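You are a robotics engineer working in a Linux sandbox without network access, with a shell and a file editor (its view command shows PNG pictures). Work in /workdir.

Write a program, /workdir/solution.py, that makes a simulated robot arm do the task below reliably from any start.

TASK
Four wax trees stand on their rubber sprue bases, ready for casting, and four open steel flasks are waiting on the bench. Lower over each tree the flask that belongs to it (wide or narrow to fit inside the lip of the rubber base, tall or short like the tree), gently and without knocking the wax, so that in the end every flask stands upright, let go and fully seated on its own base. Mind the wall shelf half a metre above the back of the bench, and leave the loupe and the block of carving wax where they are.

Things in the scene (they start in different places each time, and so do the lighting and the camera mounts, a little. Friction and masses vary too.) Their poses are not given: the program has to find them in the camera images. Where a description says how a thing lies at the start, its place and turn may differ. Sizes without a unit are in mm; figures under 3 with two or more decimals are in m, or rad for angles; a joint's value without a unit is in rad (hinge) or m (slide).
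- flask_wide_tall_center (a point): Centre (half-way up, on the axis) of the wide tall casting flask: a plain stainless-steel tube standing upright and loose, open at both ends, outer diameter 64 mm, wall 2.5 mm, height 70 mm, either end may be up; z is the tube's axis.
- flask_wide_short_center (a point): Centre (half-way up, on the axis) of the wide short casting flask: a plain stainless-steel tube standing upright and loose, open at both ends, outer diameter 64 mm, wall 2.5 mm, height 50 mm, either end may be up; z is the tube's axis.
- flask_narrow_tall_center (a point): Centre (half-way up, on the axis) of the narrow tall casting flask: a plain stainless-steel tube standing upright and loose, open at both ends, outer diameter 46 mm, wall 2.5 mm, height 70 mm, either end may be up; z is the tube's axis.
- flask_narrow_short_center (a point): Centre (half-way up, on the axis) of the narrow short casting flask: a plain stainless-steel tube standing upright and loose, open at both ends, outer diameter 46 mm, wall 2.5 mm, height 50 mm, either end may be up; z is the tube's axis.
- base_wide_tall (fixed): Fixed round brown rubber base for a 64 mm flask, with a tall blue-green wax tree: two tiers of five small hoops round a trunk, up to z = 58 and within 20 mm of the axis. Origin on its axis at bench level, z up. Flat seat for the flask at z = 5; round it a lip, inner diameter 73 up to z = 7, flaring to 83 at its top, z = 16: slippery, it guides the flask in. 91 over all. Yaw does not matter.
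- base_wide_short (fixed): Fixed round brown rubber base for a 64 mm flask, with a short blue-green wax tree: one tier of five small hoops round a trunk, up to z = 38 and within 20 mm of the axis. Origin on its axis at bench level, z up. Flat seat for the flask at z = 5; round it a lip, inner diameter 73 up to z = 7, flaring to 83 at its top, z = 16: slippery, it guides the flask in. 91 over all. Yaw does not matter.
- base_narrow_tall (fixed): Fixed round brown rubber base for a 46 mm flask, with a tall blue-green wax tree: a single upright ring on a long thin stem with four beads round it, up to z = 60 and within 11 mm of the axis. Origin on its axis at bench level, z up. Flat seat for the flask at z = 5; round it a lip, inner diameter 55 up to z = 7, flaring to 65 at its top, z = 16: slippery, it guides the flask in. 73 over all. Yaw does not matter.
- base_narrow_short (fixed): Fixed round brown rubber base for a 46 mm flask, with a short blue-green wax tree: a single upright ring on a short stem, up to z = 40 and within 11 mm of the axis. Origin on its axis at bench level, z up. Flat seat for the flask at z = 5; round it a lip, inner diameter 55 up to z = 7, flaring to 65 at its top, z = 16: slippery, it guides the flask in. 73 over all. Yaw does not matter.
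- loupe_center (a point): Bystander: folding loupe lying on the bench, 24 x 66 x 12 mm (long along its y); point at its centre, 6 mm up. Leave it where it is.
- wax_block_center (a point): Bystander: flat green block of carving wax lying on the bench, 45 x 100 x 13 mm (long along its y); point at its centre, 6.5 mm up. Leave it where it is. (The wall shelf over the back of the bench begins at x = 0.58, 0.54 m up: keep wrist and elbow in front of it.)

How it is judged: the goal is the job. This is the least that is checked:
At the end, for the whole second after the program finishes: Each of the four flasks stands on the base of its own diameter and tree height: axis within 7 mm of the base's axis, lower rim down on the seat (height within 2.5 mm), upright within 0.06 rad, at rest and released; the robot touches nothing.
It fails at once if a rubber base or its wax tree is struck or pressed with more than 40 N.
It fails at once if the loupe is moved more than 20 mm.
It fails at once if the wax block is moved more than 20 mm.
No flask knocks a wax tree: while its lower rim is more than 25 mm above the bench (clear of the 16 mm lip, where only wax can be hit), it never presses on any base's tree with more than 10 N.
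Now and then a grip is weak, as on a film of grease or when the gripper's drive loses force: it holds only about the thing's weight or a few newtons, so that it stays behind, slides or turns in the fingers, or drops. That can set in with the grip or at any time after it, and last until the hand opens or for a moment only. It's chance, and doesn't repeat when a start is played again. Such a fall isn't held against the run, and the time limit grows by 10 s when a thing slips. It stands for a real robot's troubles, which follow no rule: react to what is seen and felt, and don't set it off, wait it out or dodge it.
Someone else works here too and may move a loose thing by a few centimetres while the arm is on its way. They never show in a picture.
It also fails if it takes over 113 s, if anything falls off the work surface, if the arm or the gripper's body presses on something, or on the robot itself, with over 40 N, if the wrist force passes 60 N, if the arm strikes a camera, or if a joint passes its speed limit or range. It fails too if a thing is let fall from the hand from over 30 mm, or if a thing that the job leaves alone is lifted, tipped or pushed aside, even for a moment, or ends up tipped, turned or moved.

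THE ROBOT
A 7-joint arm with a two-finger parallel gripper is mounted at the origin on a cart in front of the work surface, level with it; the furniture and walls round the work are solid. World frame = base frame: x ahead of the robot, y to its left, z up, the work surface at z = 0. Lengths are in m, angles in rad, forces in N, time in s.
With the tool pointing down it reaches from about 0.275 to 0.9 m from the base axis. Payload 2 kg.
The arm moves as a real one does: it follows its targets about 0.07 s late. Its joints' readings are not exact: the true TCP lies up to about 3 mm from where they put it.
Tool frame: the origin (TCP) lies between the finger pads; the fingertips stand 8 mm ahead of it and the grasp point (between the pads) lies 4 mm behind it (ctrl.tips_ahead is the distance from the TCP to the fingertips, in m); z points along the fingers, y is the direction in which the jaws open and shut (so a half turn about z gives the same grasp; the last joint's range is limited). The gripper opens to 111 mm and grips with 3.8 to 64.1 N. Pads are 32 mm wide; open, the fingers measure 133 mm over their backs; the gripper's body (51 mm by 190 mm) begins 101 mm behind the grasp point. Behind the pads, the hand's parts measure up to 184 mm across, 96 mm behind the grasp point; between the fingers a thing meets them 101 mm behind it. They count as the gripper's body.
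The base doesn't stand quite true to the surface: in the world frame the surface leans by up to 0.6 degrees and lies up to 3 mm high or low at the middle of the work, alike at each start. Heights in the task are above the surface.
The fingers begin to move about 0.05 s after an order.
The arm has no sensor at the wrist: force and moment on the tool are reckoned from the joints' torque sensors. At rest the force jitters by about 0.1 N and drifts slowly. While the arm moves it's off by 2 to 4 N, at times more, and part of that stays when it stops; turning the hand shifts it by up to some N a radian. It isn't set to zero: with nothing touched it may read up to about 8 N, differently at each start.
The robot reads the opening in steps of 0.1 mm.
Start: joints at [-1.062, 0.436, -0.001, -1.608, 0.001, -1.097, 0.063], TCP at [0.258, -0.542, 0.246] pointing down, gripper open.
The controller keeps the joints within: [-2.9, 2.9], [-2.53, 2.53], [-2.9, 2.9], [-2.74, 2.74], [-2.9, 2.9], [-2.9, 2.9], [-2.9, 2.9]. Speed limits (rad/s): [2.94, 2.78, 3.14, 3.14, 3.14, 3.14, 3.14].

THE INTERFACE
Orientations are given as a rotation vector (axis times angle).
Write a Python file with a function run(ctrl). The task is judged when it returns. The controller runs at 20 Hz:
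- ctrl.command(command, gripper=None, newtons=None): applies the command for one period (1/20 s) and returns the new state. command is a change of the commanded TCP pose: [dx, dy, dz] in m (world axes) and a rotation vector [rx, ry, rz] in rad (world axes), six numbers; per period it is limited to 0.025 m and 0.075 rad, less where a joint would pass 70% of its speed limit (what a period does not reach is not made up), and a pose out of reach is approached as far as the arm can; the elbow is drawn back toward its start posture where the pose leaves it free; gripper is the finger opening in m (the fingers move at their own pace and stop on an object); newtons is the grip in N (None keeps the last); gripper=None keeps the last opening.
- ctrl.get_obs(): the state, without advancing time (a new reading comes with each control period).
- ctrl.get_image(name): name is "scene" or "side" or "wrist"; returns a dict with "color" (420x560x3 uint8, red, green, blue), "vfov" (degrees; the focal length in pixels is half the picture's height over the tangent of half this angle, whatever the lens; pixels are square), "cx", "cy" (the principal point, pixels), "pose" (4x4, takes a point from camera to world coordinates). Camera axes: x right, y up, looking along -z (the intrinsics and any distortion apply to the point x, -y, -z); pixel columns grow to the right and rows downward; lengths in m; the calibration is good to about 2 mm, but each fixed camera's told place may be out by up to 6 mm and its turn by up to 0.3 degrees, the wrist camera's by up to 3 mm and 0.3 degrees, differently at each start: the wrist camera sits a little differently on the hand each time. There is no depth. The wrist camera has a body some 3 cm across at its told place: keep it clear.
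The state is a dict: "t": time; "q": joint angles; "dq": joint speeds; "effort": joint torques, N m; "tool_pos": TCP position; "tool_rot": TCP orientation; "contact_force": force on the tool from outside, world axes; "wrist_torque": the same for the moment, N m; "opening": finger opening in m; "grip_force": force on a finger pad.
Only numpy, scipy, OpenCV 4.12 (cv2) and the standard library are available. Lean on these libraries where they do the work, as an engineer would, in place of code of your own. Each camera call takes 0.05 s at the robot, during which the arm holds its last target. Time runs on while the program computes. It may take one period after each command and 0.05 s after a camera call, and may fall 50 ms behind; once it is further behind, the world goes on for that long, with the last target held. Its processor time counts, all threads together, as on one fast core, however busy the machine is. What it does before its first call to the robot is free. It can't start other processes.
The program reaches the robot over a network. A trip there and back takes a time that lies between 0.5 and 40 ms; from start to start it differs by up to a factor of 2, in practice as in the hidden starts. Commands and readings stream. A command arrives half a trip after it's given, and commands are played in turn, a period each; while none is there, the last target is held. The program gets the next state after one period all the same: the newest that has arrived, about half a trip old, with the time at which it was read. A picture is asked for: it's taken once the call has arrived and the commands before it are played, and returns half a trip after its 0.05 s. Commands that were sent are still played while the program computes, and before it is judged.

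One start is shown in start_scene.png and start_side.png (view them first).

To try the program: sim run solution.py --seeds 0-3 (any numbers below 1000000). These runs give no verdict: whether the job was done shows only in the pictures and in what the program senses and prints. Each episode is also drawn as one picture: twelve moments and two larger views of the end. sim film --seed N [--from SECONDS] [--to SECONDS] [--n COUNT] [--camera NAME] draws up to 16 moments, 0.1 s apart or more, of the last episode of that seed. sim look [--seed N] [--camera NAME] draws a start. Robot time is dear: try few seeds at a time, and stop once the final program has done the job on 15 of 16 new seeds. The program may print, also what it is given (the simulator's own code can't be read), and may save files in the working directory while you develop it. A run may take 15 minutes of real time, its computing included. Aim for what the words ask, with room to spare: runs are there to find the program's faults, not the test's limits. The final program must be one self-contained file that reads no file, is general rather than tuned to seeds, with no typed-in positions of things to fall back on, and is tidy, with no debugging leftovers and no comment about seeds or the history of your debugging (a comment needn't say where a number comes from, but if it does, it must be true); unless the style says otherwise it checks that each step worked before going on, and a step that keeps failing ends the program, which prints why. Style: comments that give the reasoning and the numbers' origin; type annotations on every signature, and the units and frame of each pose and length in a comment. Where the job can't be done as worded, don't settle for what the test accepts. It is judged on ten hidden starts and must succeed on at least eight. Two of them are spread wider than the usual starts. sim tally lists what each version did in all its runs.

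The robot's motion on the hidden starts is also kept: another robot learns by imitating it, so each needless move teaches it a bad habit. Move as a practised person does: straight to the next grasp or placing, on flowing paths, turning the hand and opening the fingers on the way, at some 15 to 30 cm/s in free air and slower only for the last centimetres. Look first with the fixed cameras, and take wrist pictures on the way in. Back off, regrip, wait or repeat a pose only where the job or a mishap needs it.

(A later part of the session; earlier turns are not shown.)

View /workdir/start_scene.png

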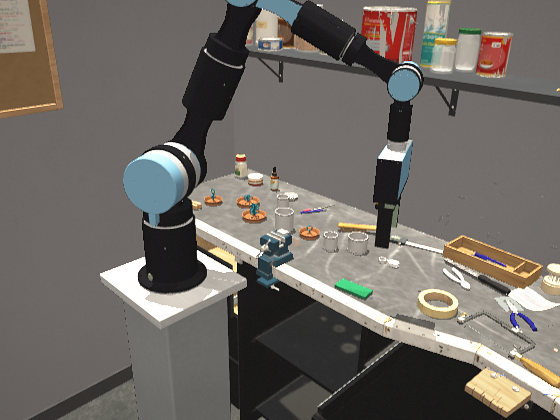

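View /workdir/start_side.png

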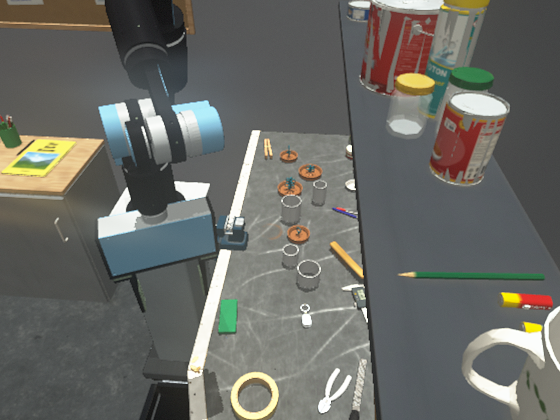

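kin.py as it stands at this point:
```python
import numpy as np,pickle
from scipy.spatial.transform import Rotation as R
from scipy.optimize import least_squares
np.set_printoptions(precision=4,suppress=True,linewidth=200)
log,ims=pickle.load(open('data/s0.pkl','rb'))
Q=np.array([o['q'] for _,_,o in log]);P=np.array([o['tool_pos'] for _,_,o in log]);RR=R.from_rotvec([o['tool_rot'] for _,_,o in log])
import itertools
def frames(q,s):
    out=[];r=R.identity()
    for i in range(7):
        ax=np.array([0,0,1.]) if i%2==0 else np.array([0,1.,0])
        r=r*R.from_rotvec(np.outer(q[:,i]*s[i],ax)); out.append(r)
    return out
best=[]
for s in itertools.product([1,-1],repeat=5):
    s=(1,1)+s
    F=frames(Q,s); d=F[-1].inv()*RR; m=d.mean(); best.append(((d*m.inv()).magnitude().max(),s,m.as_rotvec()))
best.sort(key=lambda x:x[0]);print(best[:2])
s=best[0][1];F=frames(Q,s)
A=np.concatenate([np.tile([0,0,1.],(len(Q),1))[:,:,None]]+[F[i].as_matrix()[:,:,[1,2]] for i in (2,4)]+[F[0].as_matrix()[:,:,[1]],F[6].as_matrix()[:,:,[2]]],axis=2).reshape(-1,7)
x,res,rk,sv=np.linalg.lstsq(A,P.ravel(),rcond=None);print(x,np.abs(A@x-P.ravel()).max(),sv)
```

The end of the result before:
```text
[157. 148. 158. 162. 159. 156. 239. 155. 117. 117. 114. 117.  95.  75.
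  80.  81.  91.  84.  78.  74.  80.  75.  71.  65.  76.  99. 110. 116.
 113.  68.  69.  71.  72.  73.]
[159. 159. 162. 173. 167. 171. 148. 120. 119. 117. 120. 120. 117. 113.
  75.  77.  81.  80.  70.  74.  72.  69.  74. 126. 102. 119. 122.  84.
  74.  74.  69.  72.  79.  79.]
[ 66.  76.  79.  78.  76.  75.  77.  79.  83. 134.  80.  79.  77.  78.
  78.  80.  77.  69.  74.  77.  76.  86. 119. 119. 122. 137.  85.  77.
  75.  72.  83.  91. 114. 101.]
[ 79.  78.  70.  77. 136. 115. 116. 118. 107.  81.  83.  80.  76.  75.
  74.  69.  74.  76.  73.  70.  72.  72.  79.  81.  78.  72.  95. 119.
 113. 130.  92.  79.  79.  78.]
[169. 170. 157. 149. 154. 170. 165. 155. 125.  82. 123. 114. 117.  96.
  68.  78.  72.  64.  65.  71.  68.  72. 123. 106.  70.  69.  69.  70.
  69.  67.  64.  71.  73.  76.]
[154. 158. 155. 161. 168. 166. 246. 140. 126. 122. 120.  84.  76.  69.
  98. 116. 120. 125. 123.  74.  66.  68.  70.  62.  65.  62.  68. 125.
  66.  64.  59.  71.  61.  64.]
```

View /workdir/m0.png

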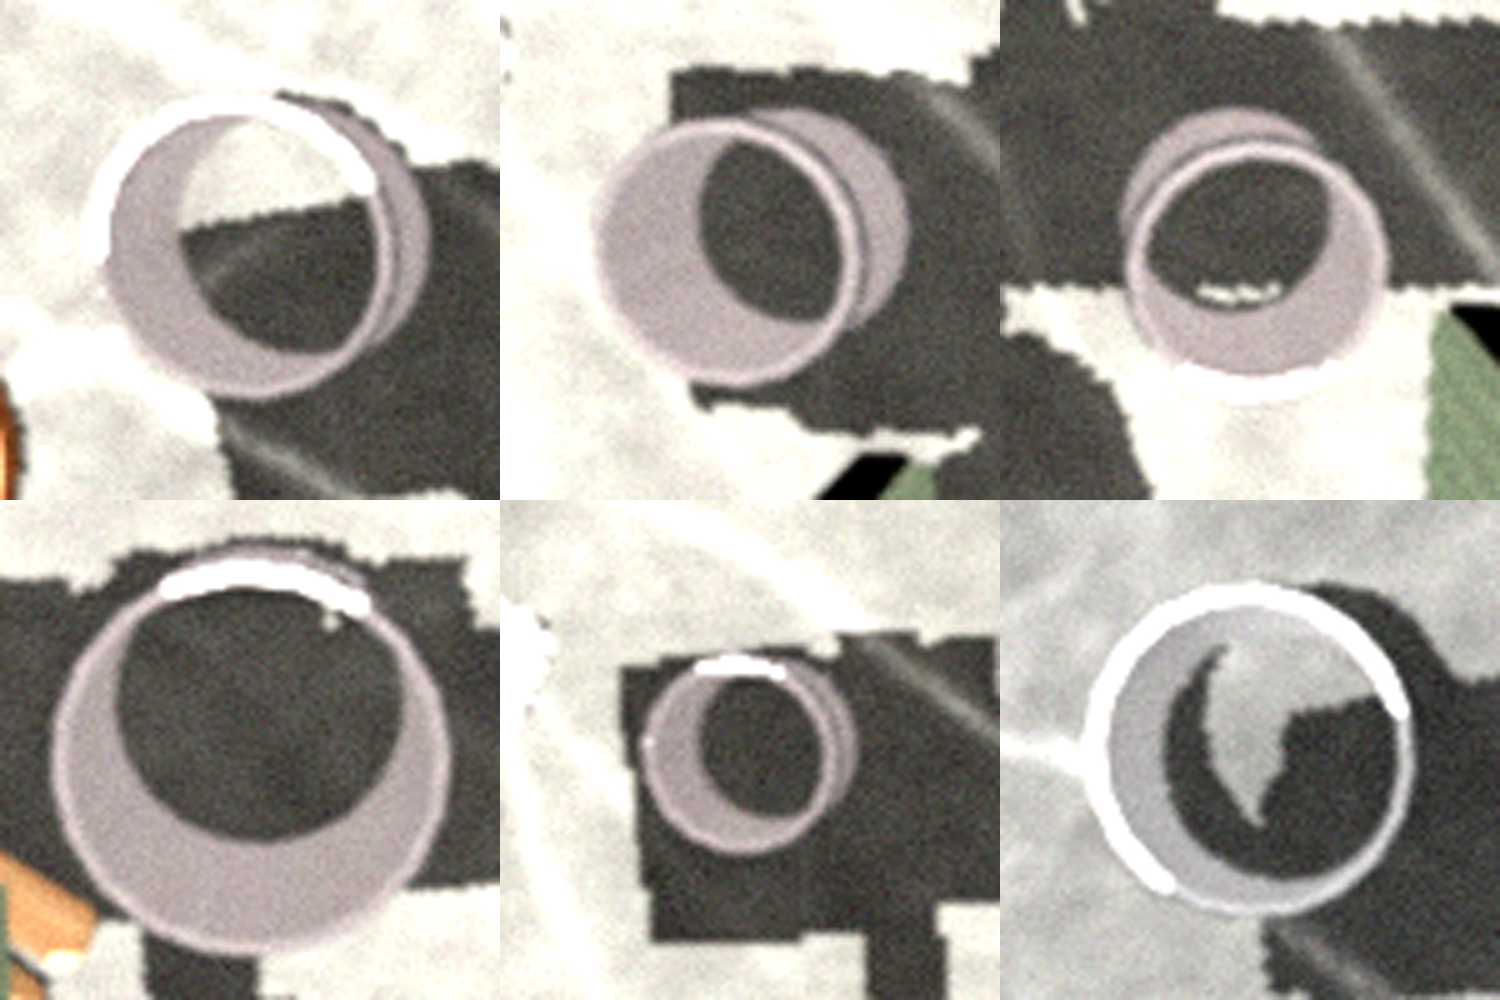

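```bash
cd /workdir; cat > mkposes.py <<'E'
import cv2,numpy as np,pickle
log,ims=pickle.load(open('data/s0.pkl','rb'))
out={}
sift=cv2.SIFT_create(contrastThreshold=0.015)
up=lambda g:cv2.resize(cv2.cvtColor(g,cv2.COLOR_RGB2GRAY),None,fx=2,fy=2,interpolation=cv2.INTER_CUBIC)
for ref in ims[:2]:
    n=ref['name'];f=210/np.tan(np.radians(ref['vfov'])/2);K=np.array([[f,0,ref['cx']],[0,f,ref['cy']],[0,0,1]])
    Rw=ref['pose'][:3,:3]@np.diag([1,-1,-1]);c=ref['pose'][:3,3]
    k0,d0=sift.detectAndCompute(up(ref['color']),None);p0=(np.array([k.pt for k in k0])+.5)/2-.5
    ray=(Rw@np.linalg.inv(K)@np.c_[p0,np.ones(len(p0))].T).T;X=c+ray*((0.003-c[2])/ray[:,2:])
    ok=(X[:,0]>.24)&(X[:,0]<(.7 if n=='scene' else .62))&(abs(X[:,1]+.1)<.75)
    X,d0=X[ok],d0[ok]
    for s in range(40):
        im=cv2.imread(f'looks/{n}_{s}.png')[...,::-1].copy()
        k1,d1=sift.detectAndCompute(up(im),None)
        m=[a for a,b in cv2.BFMatcher().knnMatch(d0,d1,k=2) if a.distance<.8*b.distance]
        P=X[[a.queryIdx for a in m]];p=(np.array([k1[a.trainIdx].pt for a in m])+.5)/2-.5
        okk,rv,tv,inl=cv2.solvePnPRansac(P,p,K,None,cv2.Rodrigues(Rw.T)[0],(-Rw.T@c).reshape(3,1),True,500,1.2)
        Rc=cv2.Rodrigues(rv)[0];T=np.eye(4);T[:3,:3]=Rc.T@np.diag([1,-1,-1]);T[:3,3]=(-Rc.T@tv).ravel()
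        out[n,s]=dict(color=im,vfov=ref['vfov'],cx=ref['cx'],cy=ref['cy'],pose=T)
        if s<4: print(n,s,len(inl),T[:3,3])
pickle.dump(out,open('data/looks.pkl','wb'))
# rectified overview
rows=[]
for s in range(40):
    im=out['side',s];f=210/np.tan(np.radians(im['vfov'])/2);K=np.array([[f,0,im['cx']],[0,f,im['cy']],[0,0,1]])
    Rw=im['pose'][:3,:3]@np.diag([1,-1,-1]);c=im['pose'][:3,3]
    A=np.array([[0,-.0025,.65-c[0]],[-.0025,0,.6-c[1]],[0,0,.01-c[2]]])
    w=cv2.warpPerspective(im['color'],K@Rw.T@A,(460,170),flags=cv2.WARP_INVERSE_MAP|cv2.INTER_LINEAR)[...,::-1].copy()
    for x in(.3,.4,.5): w[int((.65-x)/.0025),::6]=(0,255,255)
    for y in(-.4,-.2,0,.2,.4): w[::6,int((.6-y)/.0025)]=(0,255,255)
    cv2.putText(w,str(s),(2,15),0,.5,(0,0,255),2);rows.append(w)
cv2.imwrite('m0.png',np.vstack([np.hstack(rows[i:i+4]) for i in range(0,40,4)]))
E
python3 mkposes.py
```

View /workdir/m0.png

```text
scene 0 1541 [-0.73111287 -1.15896782  0.78230395]
scene 1 172 [-0.71697245 -1.14673327  0.78863725]
scene 2 238 [-0.73662428 -1.16350861  0.79754842]
scene 3 190 [-0.72744726 -1.1548725   0.80353673]
side 0 1075 [ 0.4749105  -1.04107974  0.87737277]
side 1 181 [ 0.49181864 -1.03465726  0.89760473]
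side 2 187 [ 0.49548635 -1.04265022  0.89577099]
side 3 193 [ 0.47851362 -1.04757425  0.88848062]
```

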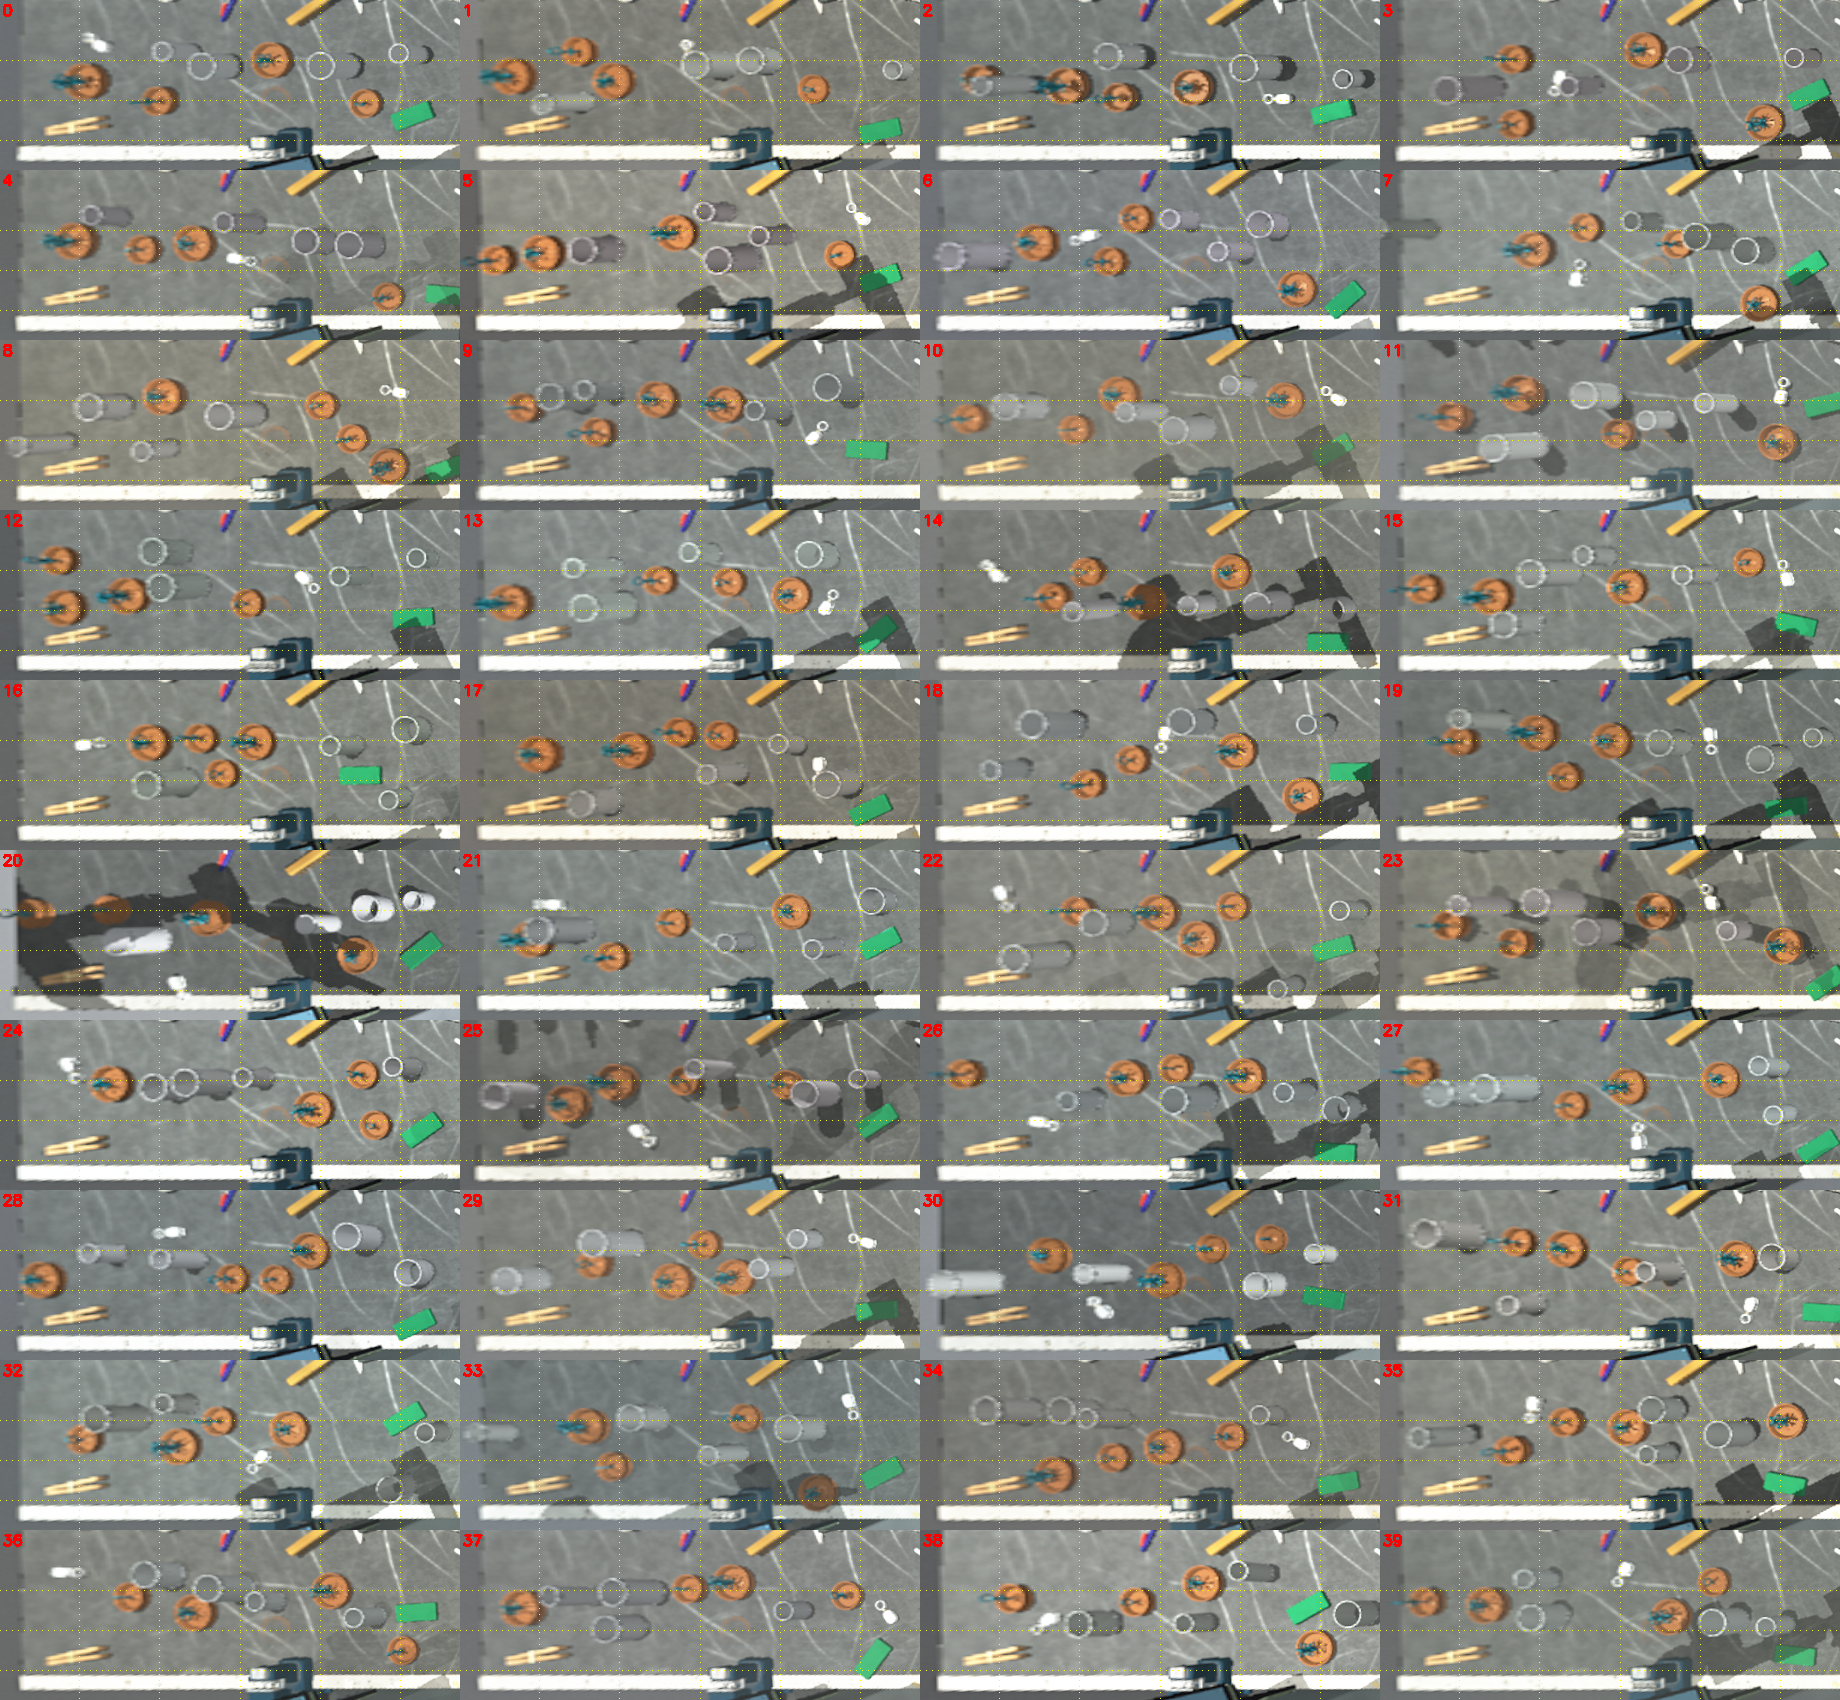

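```bash
cd /workdir; python3 -c "
import cv2,numpy as np,pickle
L=pickle.load(open('data/looks.pkl','rb'))
rows=[]
for s in (14,20,25,30,7):
  a=cv2.resize(L['scene',s]['color'][160:290,185:445,::-1],None,fx=3,fy=3,interpolation=cv2.INTER_CUBIC)
  b=cv2.resize(L['side',s]['color'][115:375,230:360,::-1],None,fx=3,fy=3,interpolation=cv2.INTER_CUBIC)
  rows.append(np.hstack([a,np.rot90(b)]))
cv2.imwrite('m0.png',np.vstack(rows))
"; for s in 14 20 25 30; do f=$(sim look --seed $s --camera wrist | sed 's/picture: //'); cp $f looks/wrist_$s.png; done; python3 -c "
import cv2,numpy as np
I=[cv2.imread(f'/workdir/looks/wrist_{s}.png') for s in (14,20,25,30)]
cv2.imwrite('/workdir/m1.png',np.vstack([np.hstack(I[:2]),np.hstack(I[2:])]))"
```

View /workdir/m0.png

View /workdir/m1.png

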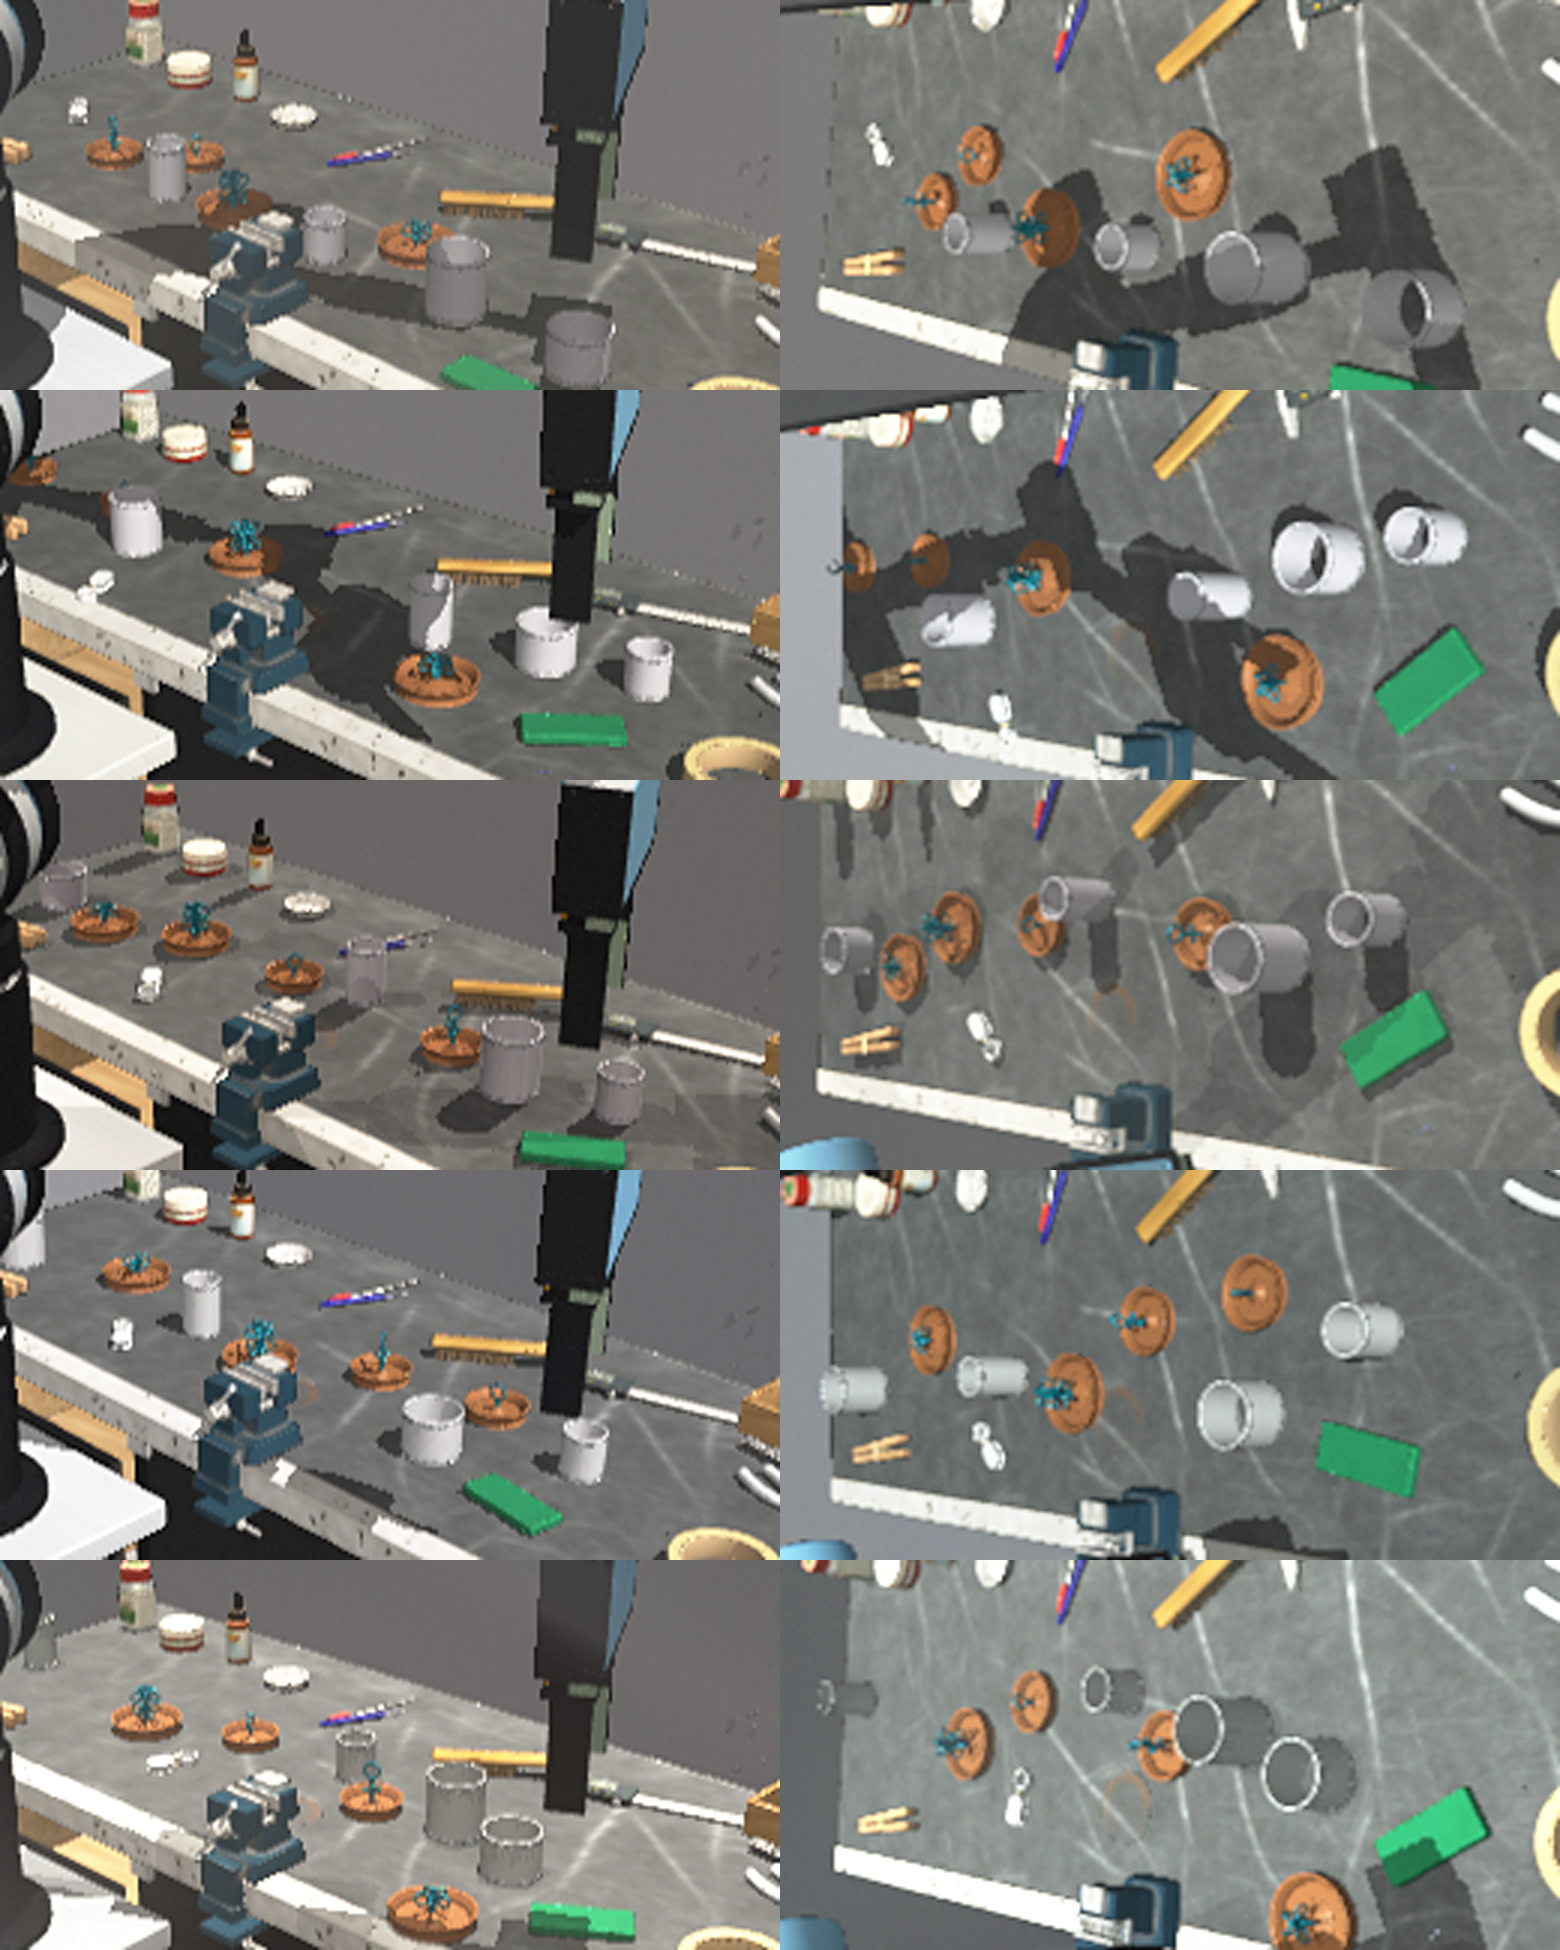

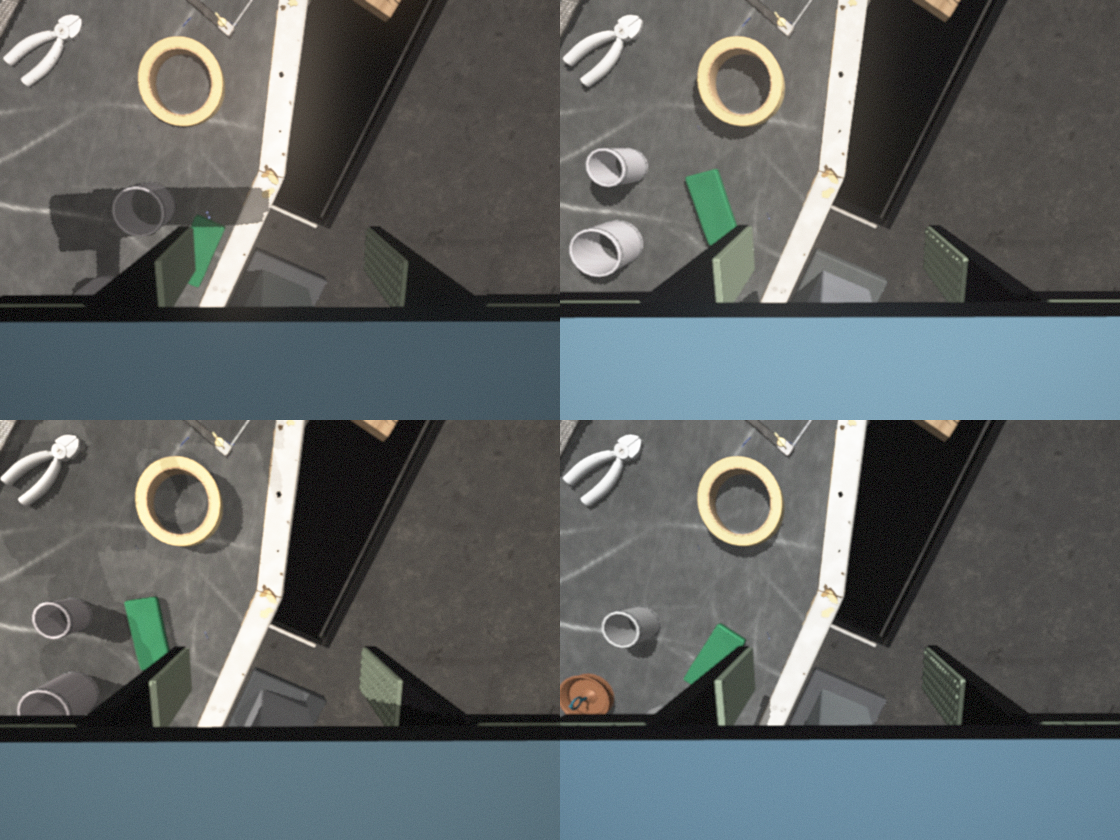

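```bash
cd /workdir; cat > vis.py <<'E'
from __future__ import annotations
from dataclasses import dataclass
from functools import cached_property
from typing import Any, Callable
import cv2
import numpy as np
from scipy.spatial.transform import Rotation
Array = np.ndarray
cv2.setNumThreads(1)
UP = np.array([0.0, 0.0, 1.0])
WALL = 0.0025
LIP_TOP = 0.016
AREA_X, AREA_Y = (0.27, 0.59), (-0.56, 0.57)

@dataclass(frozen=True)
class Kind:
    name: str
    radius: float
    height: float
    @property
    def base_radius(self) -> float:
        return self.radius + 0.0135

KINDS = (Kind("wide tall", 0.032, 0.070), Kind("wide short", 0.032, 0.050),
         Kind("narrow tall", 0.023, 0.070), Kind("narrow short", 0.023, 0.050))

def unit(v: Array) -> Array:
    return v / (np.linalg.norm(v, axis=-1, keepdims=True) + 1e-12)

class View:
    def __init__(self, shot: dict[str, Any]) -> None:
        self.rgb = np.ascontiguousarray(shot["color"])
        rows = self.rgb.shape[0]
        focal = rows / 2 / np.tan(np.radians(shot["vfov"]) / 2)
        lens = np.array([[focal, 0, -shot["cx"]], [0, -focal, -shot["cy"]], [0, 0, -1]])
        self.pose = np.asarray(shot["pose"])
        self.eye = self.pose[:3, 3]
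        self.matrix = lens @ self.pose[:3, :3].T
        self.clear = np.ones(self.rgb.shape[:2], np.float32)

    def project(self, points: Array) -> Array:
        q = (points - self.eye) @ self.matrix.T
        return q[..., :2] / np.maximum(q[..., 2:], 1e-3)

    def rays(self, pixels: Array) -> Array:
        return unit(np.c_[pixels, np.ones(len(pixels))] @ np.linalg.inv(self.matrix).T)

    def sample(self, image: Array, pixels: Array) -> Array:
        flat = pixels.astype(np.float32).reshape(-1, pixels.shape[-2], 2)
        out = cv2.remap(image, flat, None, cv2.INTER_LINEAR)
        return out.reshape(pixels.shape[:-1] + image.shape[2:])

    def mask_hand(self, tool: Array, opening: float) -> None:
        boxes = [((-0.021, 0.021), (-0.1, 0.1), (-0.15, -0.1))]
        for side in (-1, 1):
            boxes.append(((-0.018, 0.018), (side * (opening / 2 - 0.001), side * (opening / 2 + 0.014)), (-0.1, 0.009)))
        for box in boxes:
            corners = np.stack(np.meshgrid(*box), -1).reshape(-1, 3) @ tool[:3, :3].T + tool[:3, 3]
            cv2.fillConvexPoly(self.clear, cv2.convexHull(self.project(corners).astype(np.int32)), 0.0)

    @cached_property
    def tone(self) -> Array:
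        return cv2.GaussianBlur(cv2.LUT(self.rgb, np.log(np.arange(256, dtype=np.float32) + 30)), (0, 0), 0.6)

    @cached_property
    def hsv(self) -> Array:
        return cv2.cvtColor(self.rgb, cv2.COLOR_RGB2HSV)

    @cached_property
    def rubber(self) -> Array:
        return cv2.inRange(self.hsv, (4, 70, 40), (15, 255, 255)).astype(np.float32) / 255

    @cached_property
    def wax(self) -> Array:
        return cv2.inRange(self.hsv, (82, 80, 30), (102, 255, 255)).astype(np.float32) / 255 * self.clear

    @cached_property
    def coloured(self) -> Array:
        return (self.hsv[..., 1] > 60).astype(np.float32)

    def edge_field(self, blur: float) -> Array:
        grey = cv2.cvtColor(self.tone, cv2.COLOR_RGB2GRAY)
        gx, gy = cv2.Sobel(grey, -1, 1, 0, scale=1 / 8), cv2.Sobel(grey, -1, 0, 1, scale=1 / 8)
        weight = self.clear / (gx * gx + gy * gy + G0 ** 2)
        field = cv2.merge([(gx * gx - gy * gy) * weight, 2 * gx * gy * weight])
        return cv2.GaussianBlur(field, (0, 0), blur) if blur else field
G0=0.025

def ring(centre: Array, axis: Array, radius: float, eye: Array, count: int) -> tuple[Array, Array, Array]:
    side = unit(np.cross(axis, eye - centre))
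    angle = (np.arange(count)[:, None] + 0.5) * 2 * np.pi / count
    out = np.cos(angle) * np.cross(side, axis) + np.sin(angle) * side
    return centre + radius * out, np.cross(axis, out), out

def tube_edges(kind: Kind, centre: Array, axis: Array, eye: Array, count: int) -> tuple[Array, Array]:
    """Visible edges."""
    if (eye - centre) @ axis < 0: axis = -axis
    half, inner = kind.height / 2 * axis, kind.radius - WALL
    _, tangent, out = ring(centre, axis, 1.0, eye, count)
    rise = (eye - centre) @ axis
    aside = eye - centre - rise * axis
    facing = out @ aside > kind.radius
    end_seen = np.full(count, rise > kind.height / 2)
    through = inner * out + (aside - inner * out) * kind.height / (rise + kind.height / 2)
    parts = [(half, kind.radius, end_seen | facing), (half, inner, end_seen), (-half, kind.radius, facing),
             (-half, inner, end_seen & (np.linalg.norm(through, axis=1) < inner - 0.001))]
    points = [centre + end + radius * out[seen] for end, radius, seen in parts]
    tangents = [tangent[seen] for _, _, seen in parts]
    distance = np.linalg.norm(aside)
    if distance > 1.5 * kind.radius:
        steps = max(2, int(count * kind.height / (2 * np.pi * kind.radius) * distance / np.hypot(distance, rise)))
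        along = ((np.arange(steps)[:, None] + 0.5) / steps * 2 - 1) * half
        cos = kind.radius / distance
        for sign in (-1, 1):
            points.append(centre + along + kind.radius * (cos * aside + sign * np.sqrt(1 - cos ** 2) * np.cross(axis, aside)) / distance)
            tangents.append(np.tile(axis, (steps, 1)))
    return np.vstack(points), np.vstack(tangents)

def image_normals(view: View, points: Array, tangents: Array) -> Array:
    return unit(view.project(points + 1e-4 * tangents) - view.project(points))[:, ::-1] * (1, -1)

def shifted_pixels(view: View, offsets: Array, places: Array) -> Array:
    a = (offsets @ view.matrix.T).astype(np.float32)
    b = ((places - view.eye) @ view.matrix.T).astype(np.float32)
    depth = 1 / (b[:, 2:] + a[:, 2])
    return cv2.merge([(b[:, :1] + a[:, 0]) * depth, (b[:, 1:2] + a[:, 1]) * depth])

def edge_support(view: View, field: Array, edges: tuple[Array, Array], origin: Array, places: Array) -> Array:
    nx, ny = image_normals(view, *edges).T
    wanted = np.c_[nx * nx - ny * ny, 2 * nx * ny].astype(np.float32).ravel()
    found = view.sample(field, shifted_pixels(view, edges[0] - origin, places))
    return found.reshape(len(places), -1) @ wanted / len(nx)

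def grid(xs: tuple[float, float], ys: tuple[float, float], step: float) -> Array:
    x, y = np.meshgrid(np.arange(*xs, step), np.arange(*ys, step))
    return np.dstack([x, y, np.zeros_like(x)])

STEP = 0.004
def base_map(view: View, kind: Kind, places: Array) -> Array:
    corner, step = places[0, 0], places[0, 1, 0] - places[0, 0, 0]
    pixels = view.project(places + 0.012 * UP)
    rubber, wax = view.sample(view.rubber, pixels), view.sample(view.wax, pixels)
    n = int(0.06 / step)
    r = np.hypot(*np.mgrid[-n:n + 1, -n:n + 1]) * step
    disc = (r < kind.base_radius).astype(np.float32)
    halo = ((r > kind.base_radius + 0.002) & (r < kind.base_radius + 0.014)).astype(np.float32)
    f = lambda im, k: cv2.filter2D(im, -1, k / k.sum(), borderType=cv2.BORDER_CONSTANT)
    return (f(np.maximum(rubber, wax), disc) * (f(rubber, disc) > 0.15) - f(rubber, halo))

def flask_map(view: View, field: Array, kind: Kind, places: Array) -> Array:
    rows = []
    for strip in np.array_split(places + kind.height / 2 * UP, 10):
        flat = strip.reshape(-1, 3)
        middle = flat.mean(0)
        rows.append(edge_support(view, field, tube_edges(kind, middle, UP, view.eye, 16), middle, flat).reshape(strip.shape[:2]))
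    return np.vstack(rows)
E
cat > t1.py <<'E'
from vis import *
import pickle,time
L=pickle.load(open('data/looks.pkl','rb'))
P=grid(AREA_X,AREA_Y,STEP)
rows=[]
for s in (0,2,7,14,20,25,30,37):
    r=[]
    for n in ('side','scene'):
        v=View(L[n,s]); t=time.time(); f=v.edge_field(0)
        M=np.array([flask_map(v,f,k,P) for k in KINDS]);t1=time.time()
        B=np.array([base_map(v,k,P) for k in KINDS[::2]]); print(t1-t,time.time()-t1,M.max((1,2)))
        T=lambda a:cv2.resize(np.ascontiguousarray(a.swapaxes(0,1)[::-1,::-1]),None,fx=1.6,fy=1.6)
        r.append(T(v.sample(v.rgb,v.project(P+.01*UP))[...,::-1]))
        r.append(T(np.clip(np.dstack([M[:2].max(0)*400,M[2:].max(0)*400,B.max(0)*255]),0,255).astype('uint8')))
    rows.append(np.hstack(r))
cv2.imwrite('m0.png',np.vstack(rows))
E
OMP_NUM_THREADS=1 python3 t1.py
```

View /workdir/m0.png

```text
0.04462242126464844 0.01099252700805664 [0.6746102 0.6637709 0.6476377 0.5654799]
0.04243612289428711 0.00982522964477539 [0.4875603  0.43541327 0.5157084  0.46321908]
0.04061770439147949 0.010013818740844727 [0.71466994 0.549215   0.63568264 0.6986186 ]
0.04044318199157715 0.009706497192382812 [0.5678313  0.5124315  0.50540584 0.6202181 ]
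0.04049229621887207 0.009704828262329102 [0.7011154  0.7337087  0.52798927 0.65217006]
0.040735483169555664 0.009793519973754883 [0.5544918  0.6551437  0.43328232 0.43689558]
0.03914618492126465 0.009519577026367188 [0.69801116 0.5769473  0.60491484 0.7022357 ]
0.039940595626831055 0.009768247604370117 [0.49656177 0.59316736 0.4622464  0.5031664 ]
0.03975820541381836 0.009644508361816406 [0.7398917 0.7948613 0.7702162 0.7669823]
0.03980231285095215 0.009644746780395508 [0.5876576  0.5290097  0.63589656 0.7109173 ]
0.03911995887756348 0.009662389755249023 [0.665357   0.6328421  0.55904704 0.6959527 ]
0.03978753089904785 0.00953364372253418 [0.5844781  0.4512047  0.44169647 0.51574665]
0.03940129280090332 0.009492635726928711 [0.5710718  0.6571122  0.6662351  0.67586714]
0.03988242149353027 0.009584188461303711 [0.5576492  0.6989076  0.6677601  0.60956347]
0.039842844009399414 0.00966954231262207 [0.5698407 0.5662462 0.6599666 0.6635728]
0.03983163833618164 0.009605169296264648 [0.4659839  0.38541296 0.44619986 0.440825  ]
```

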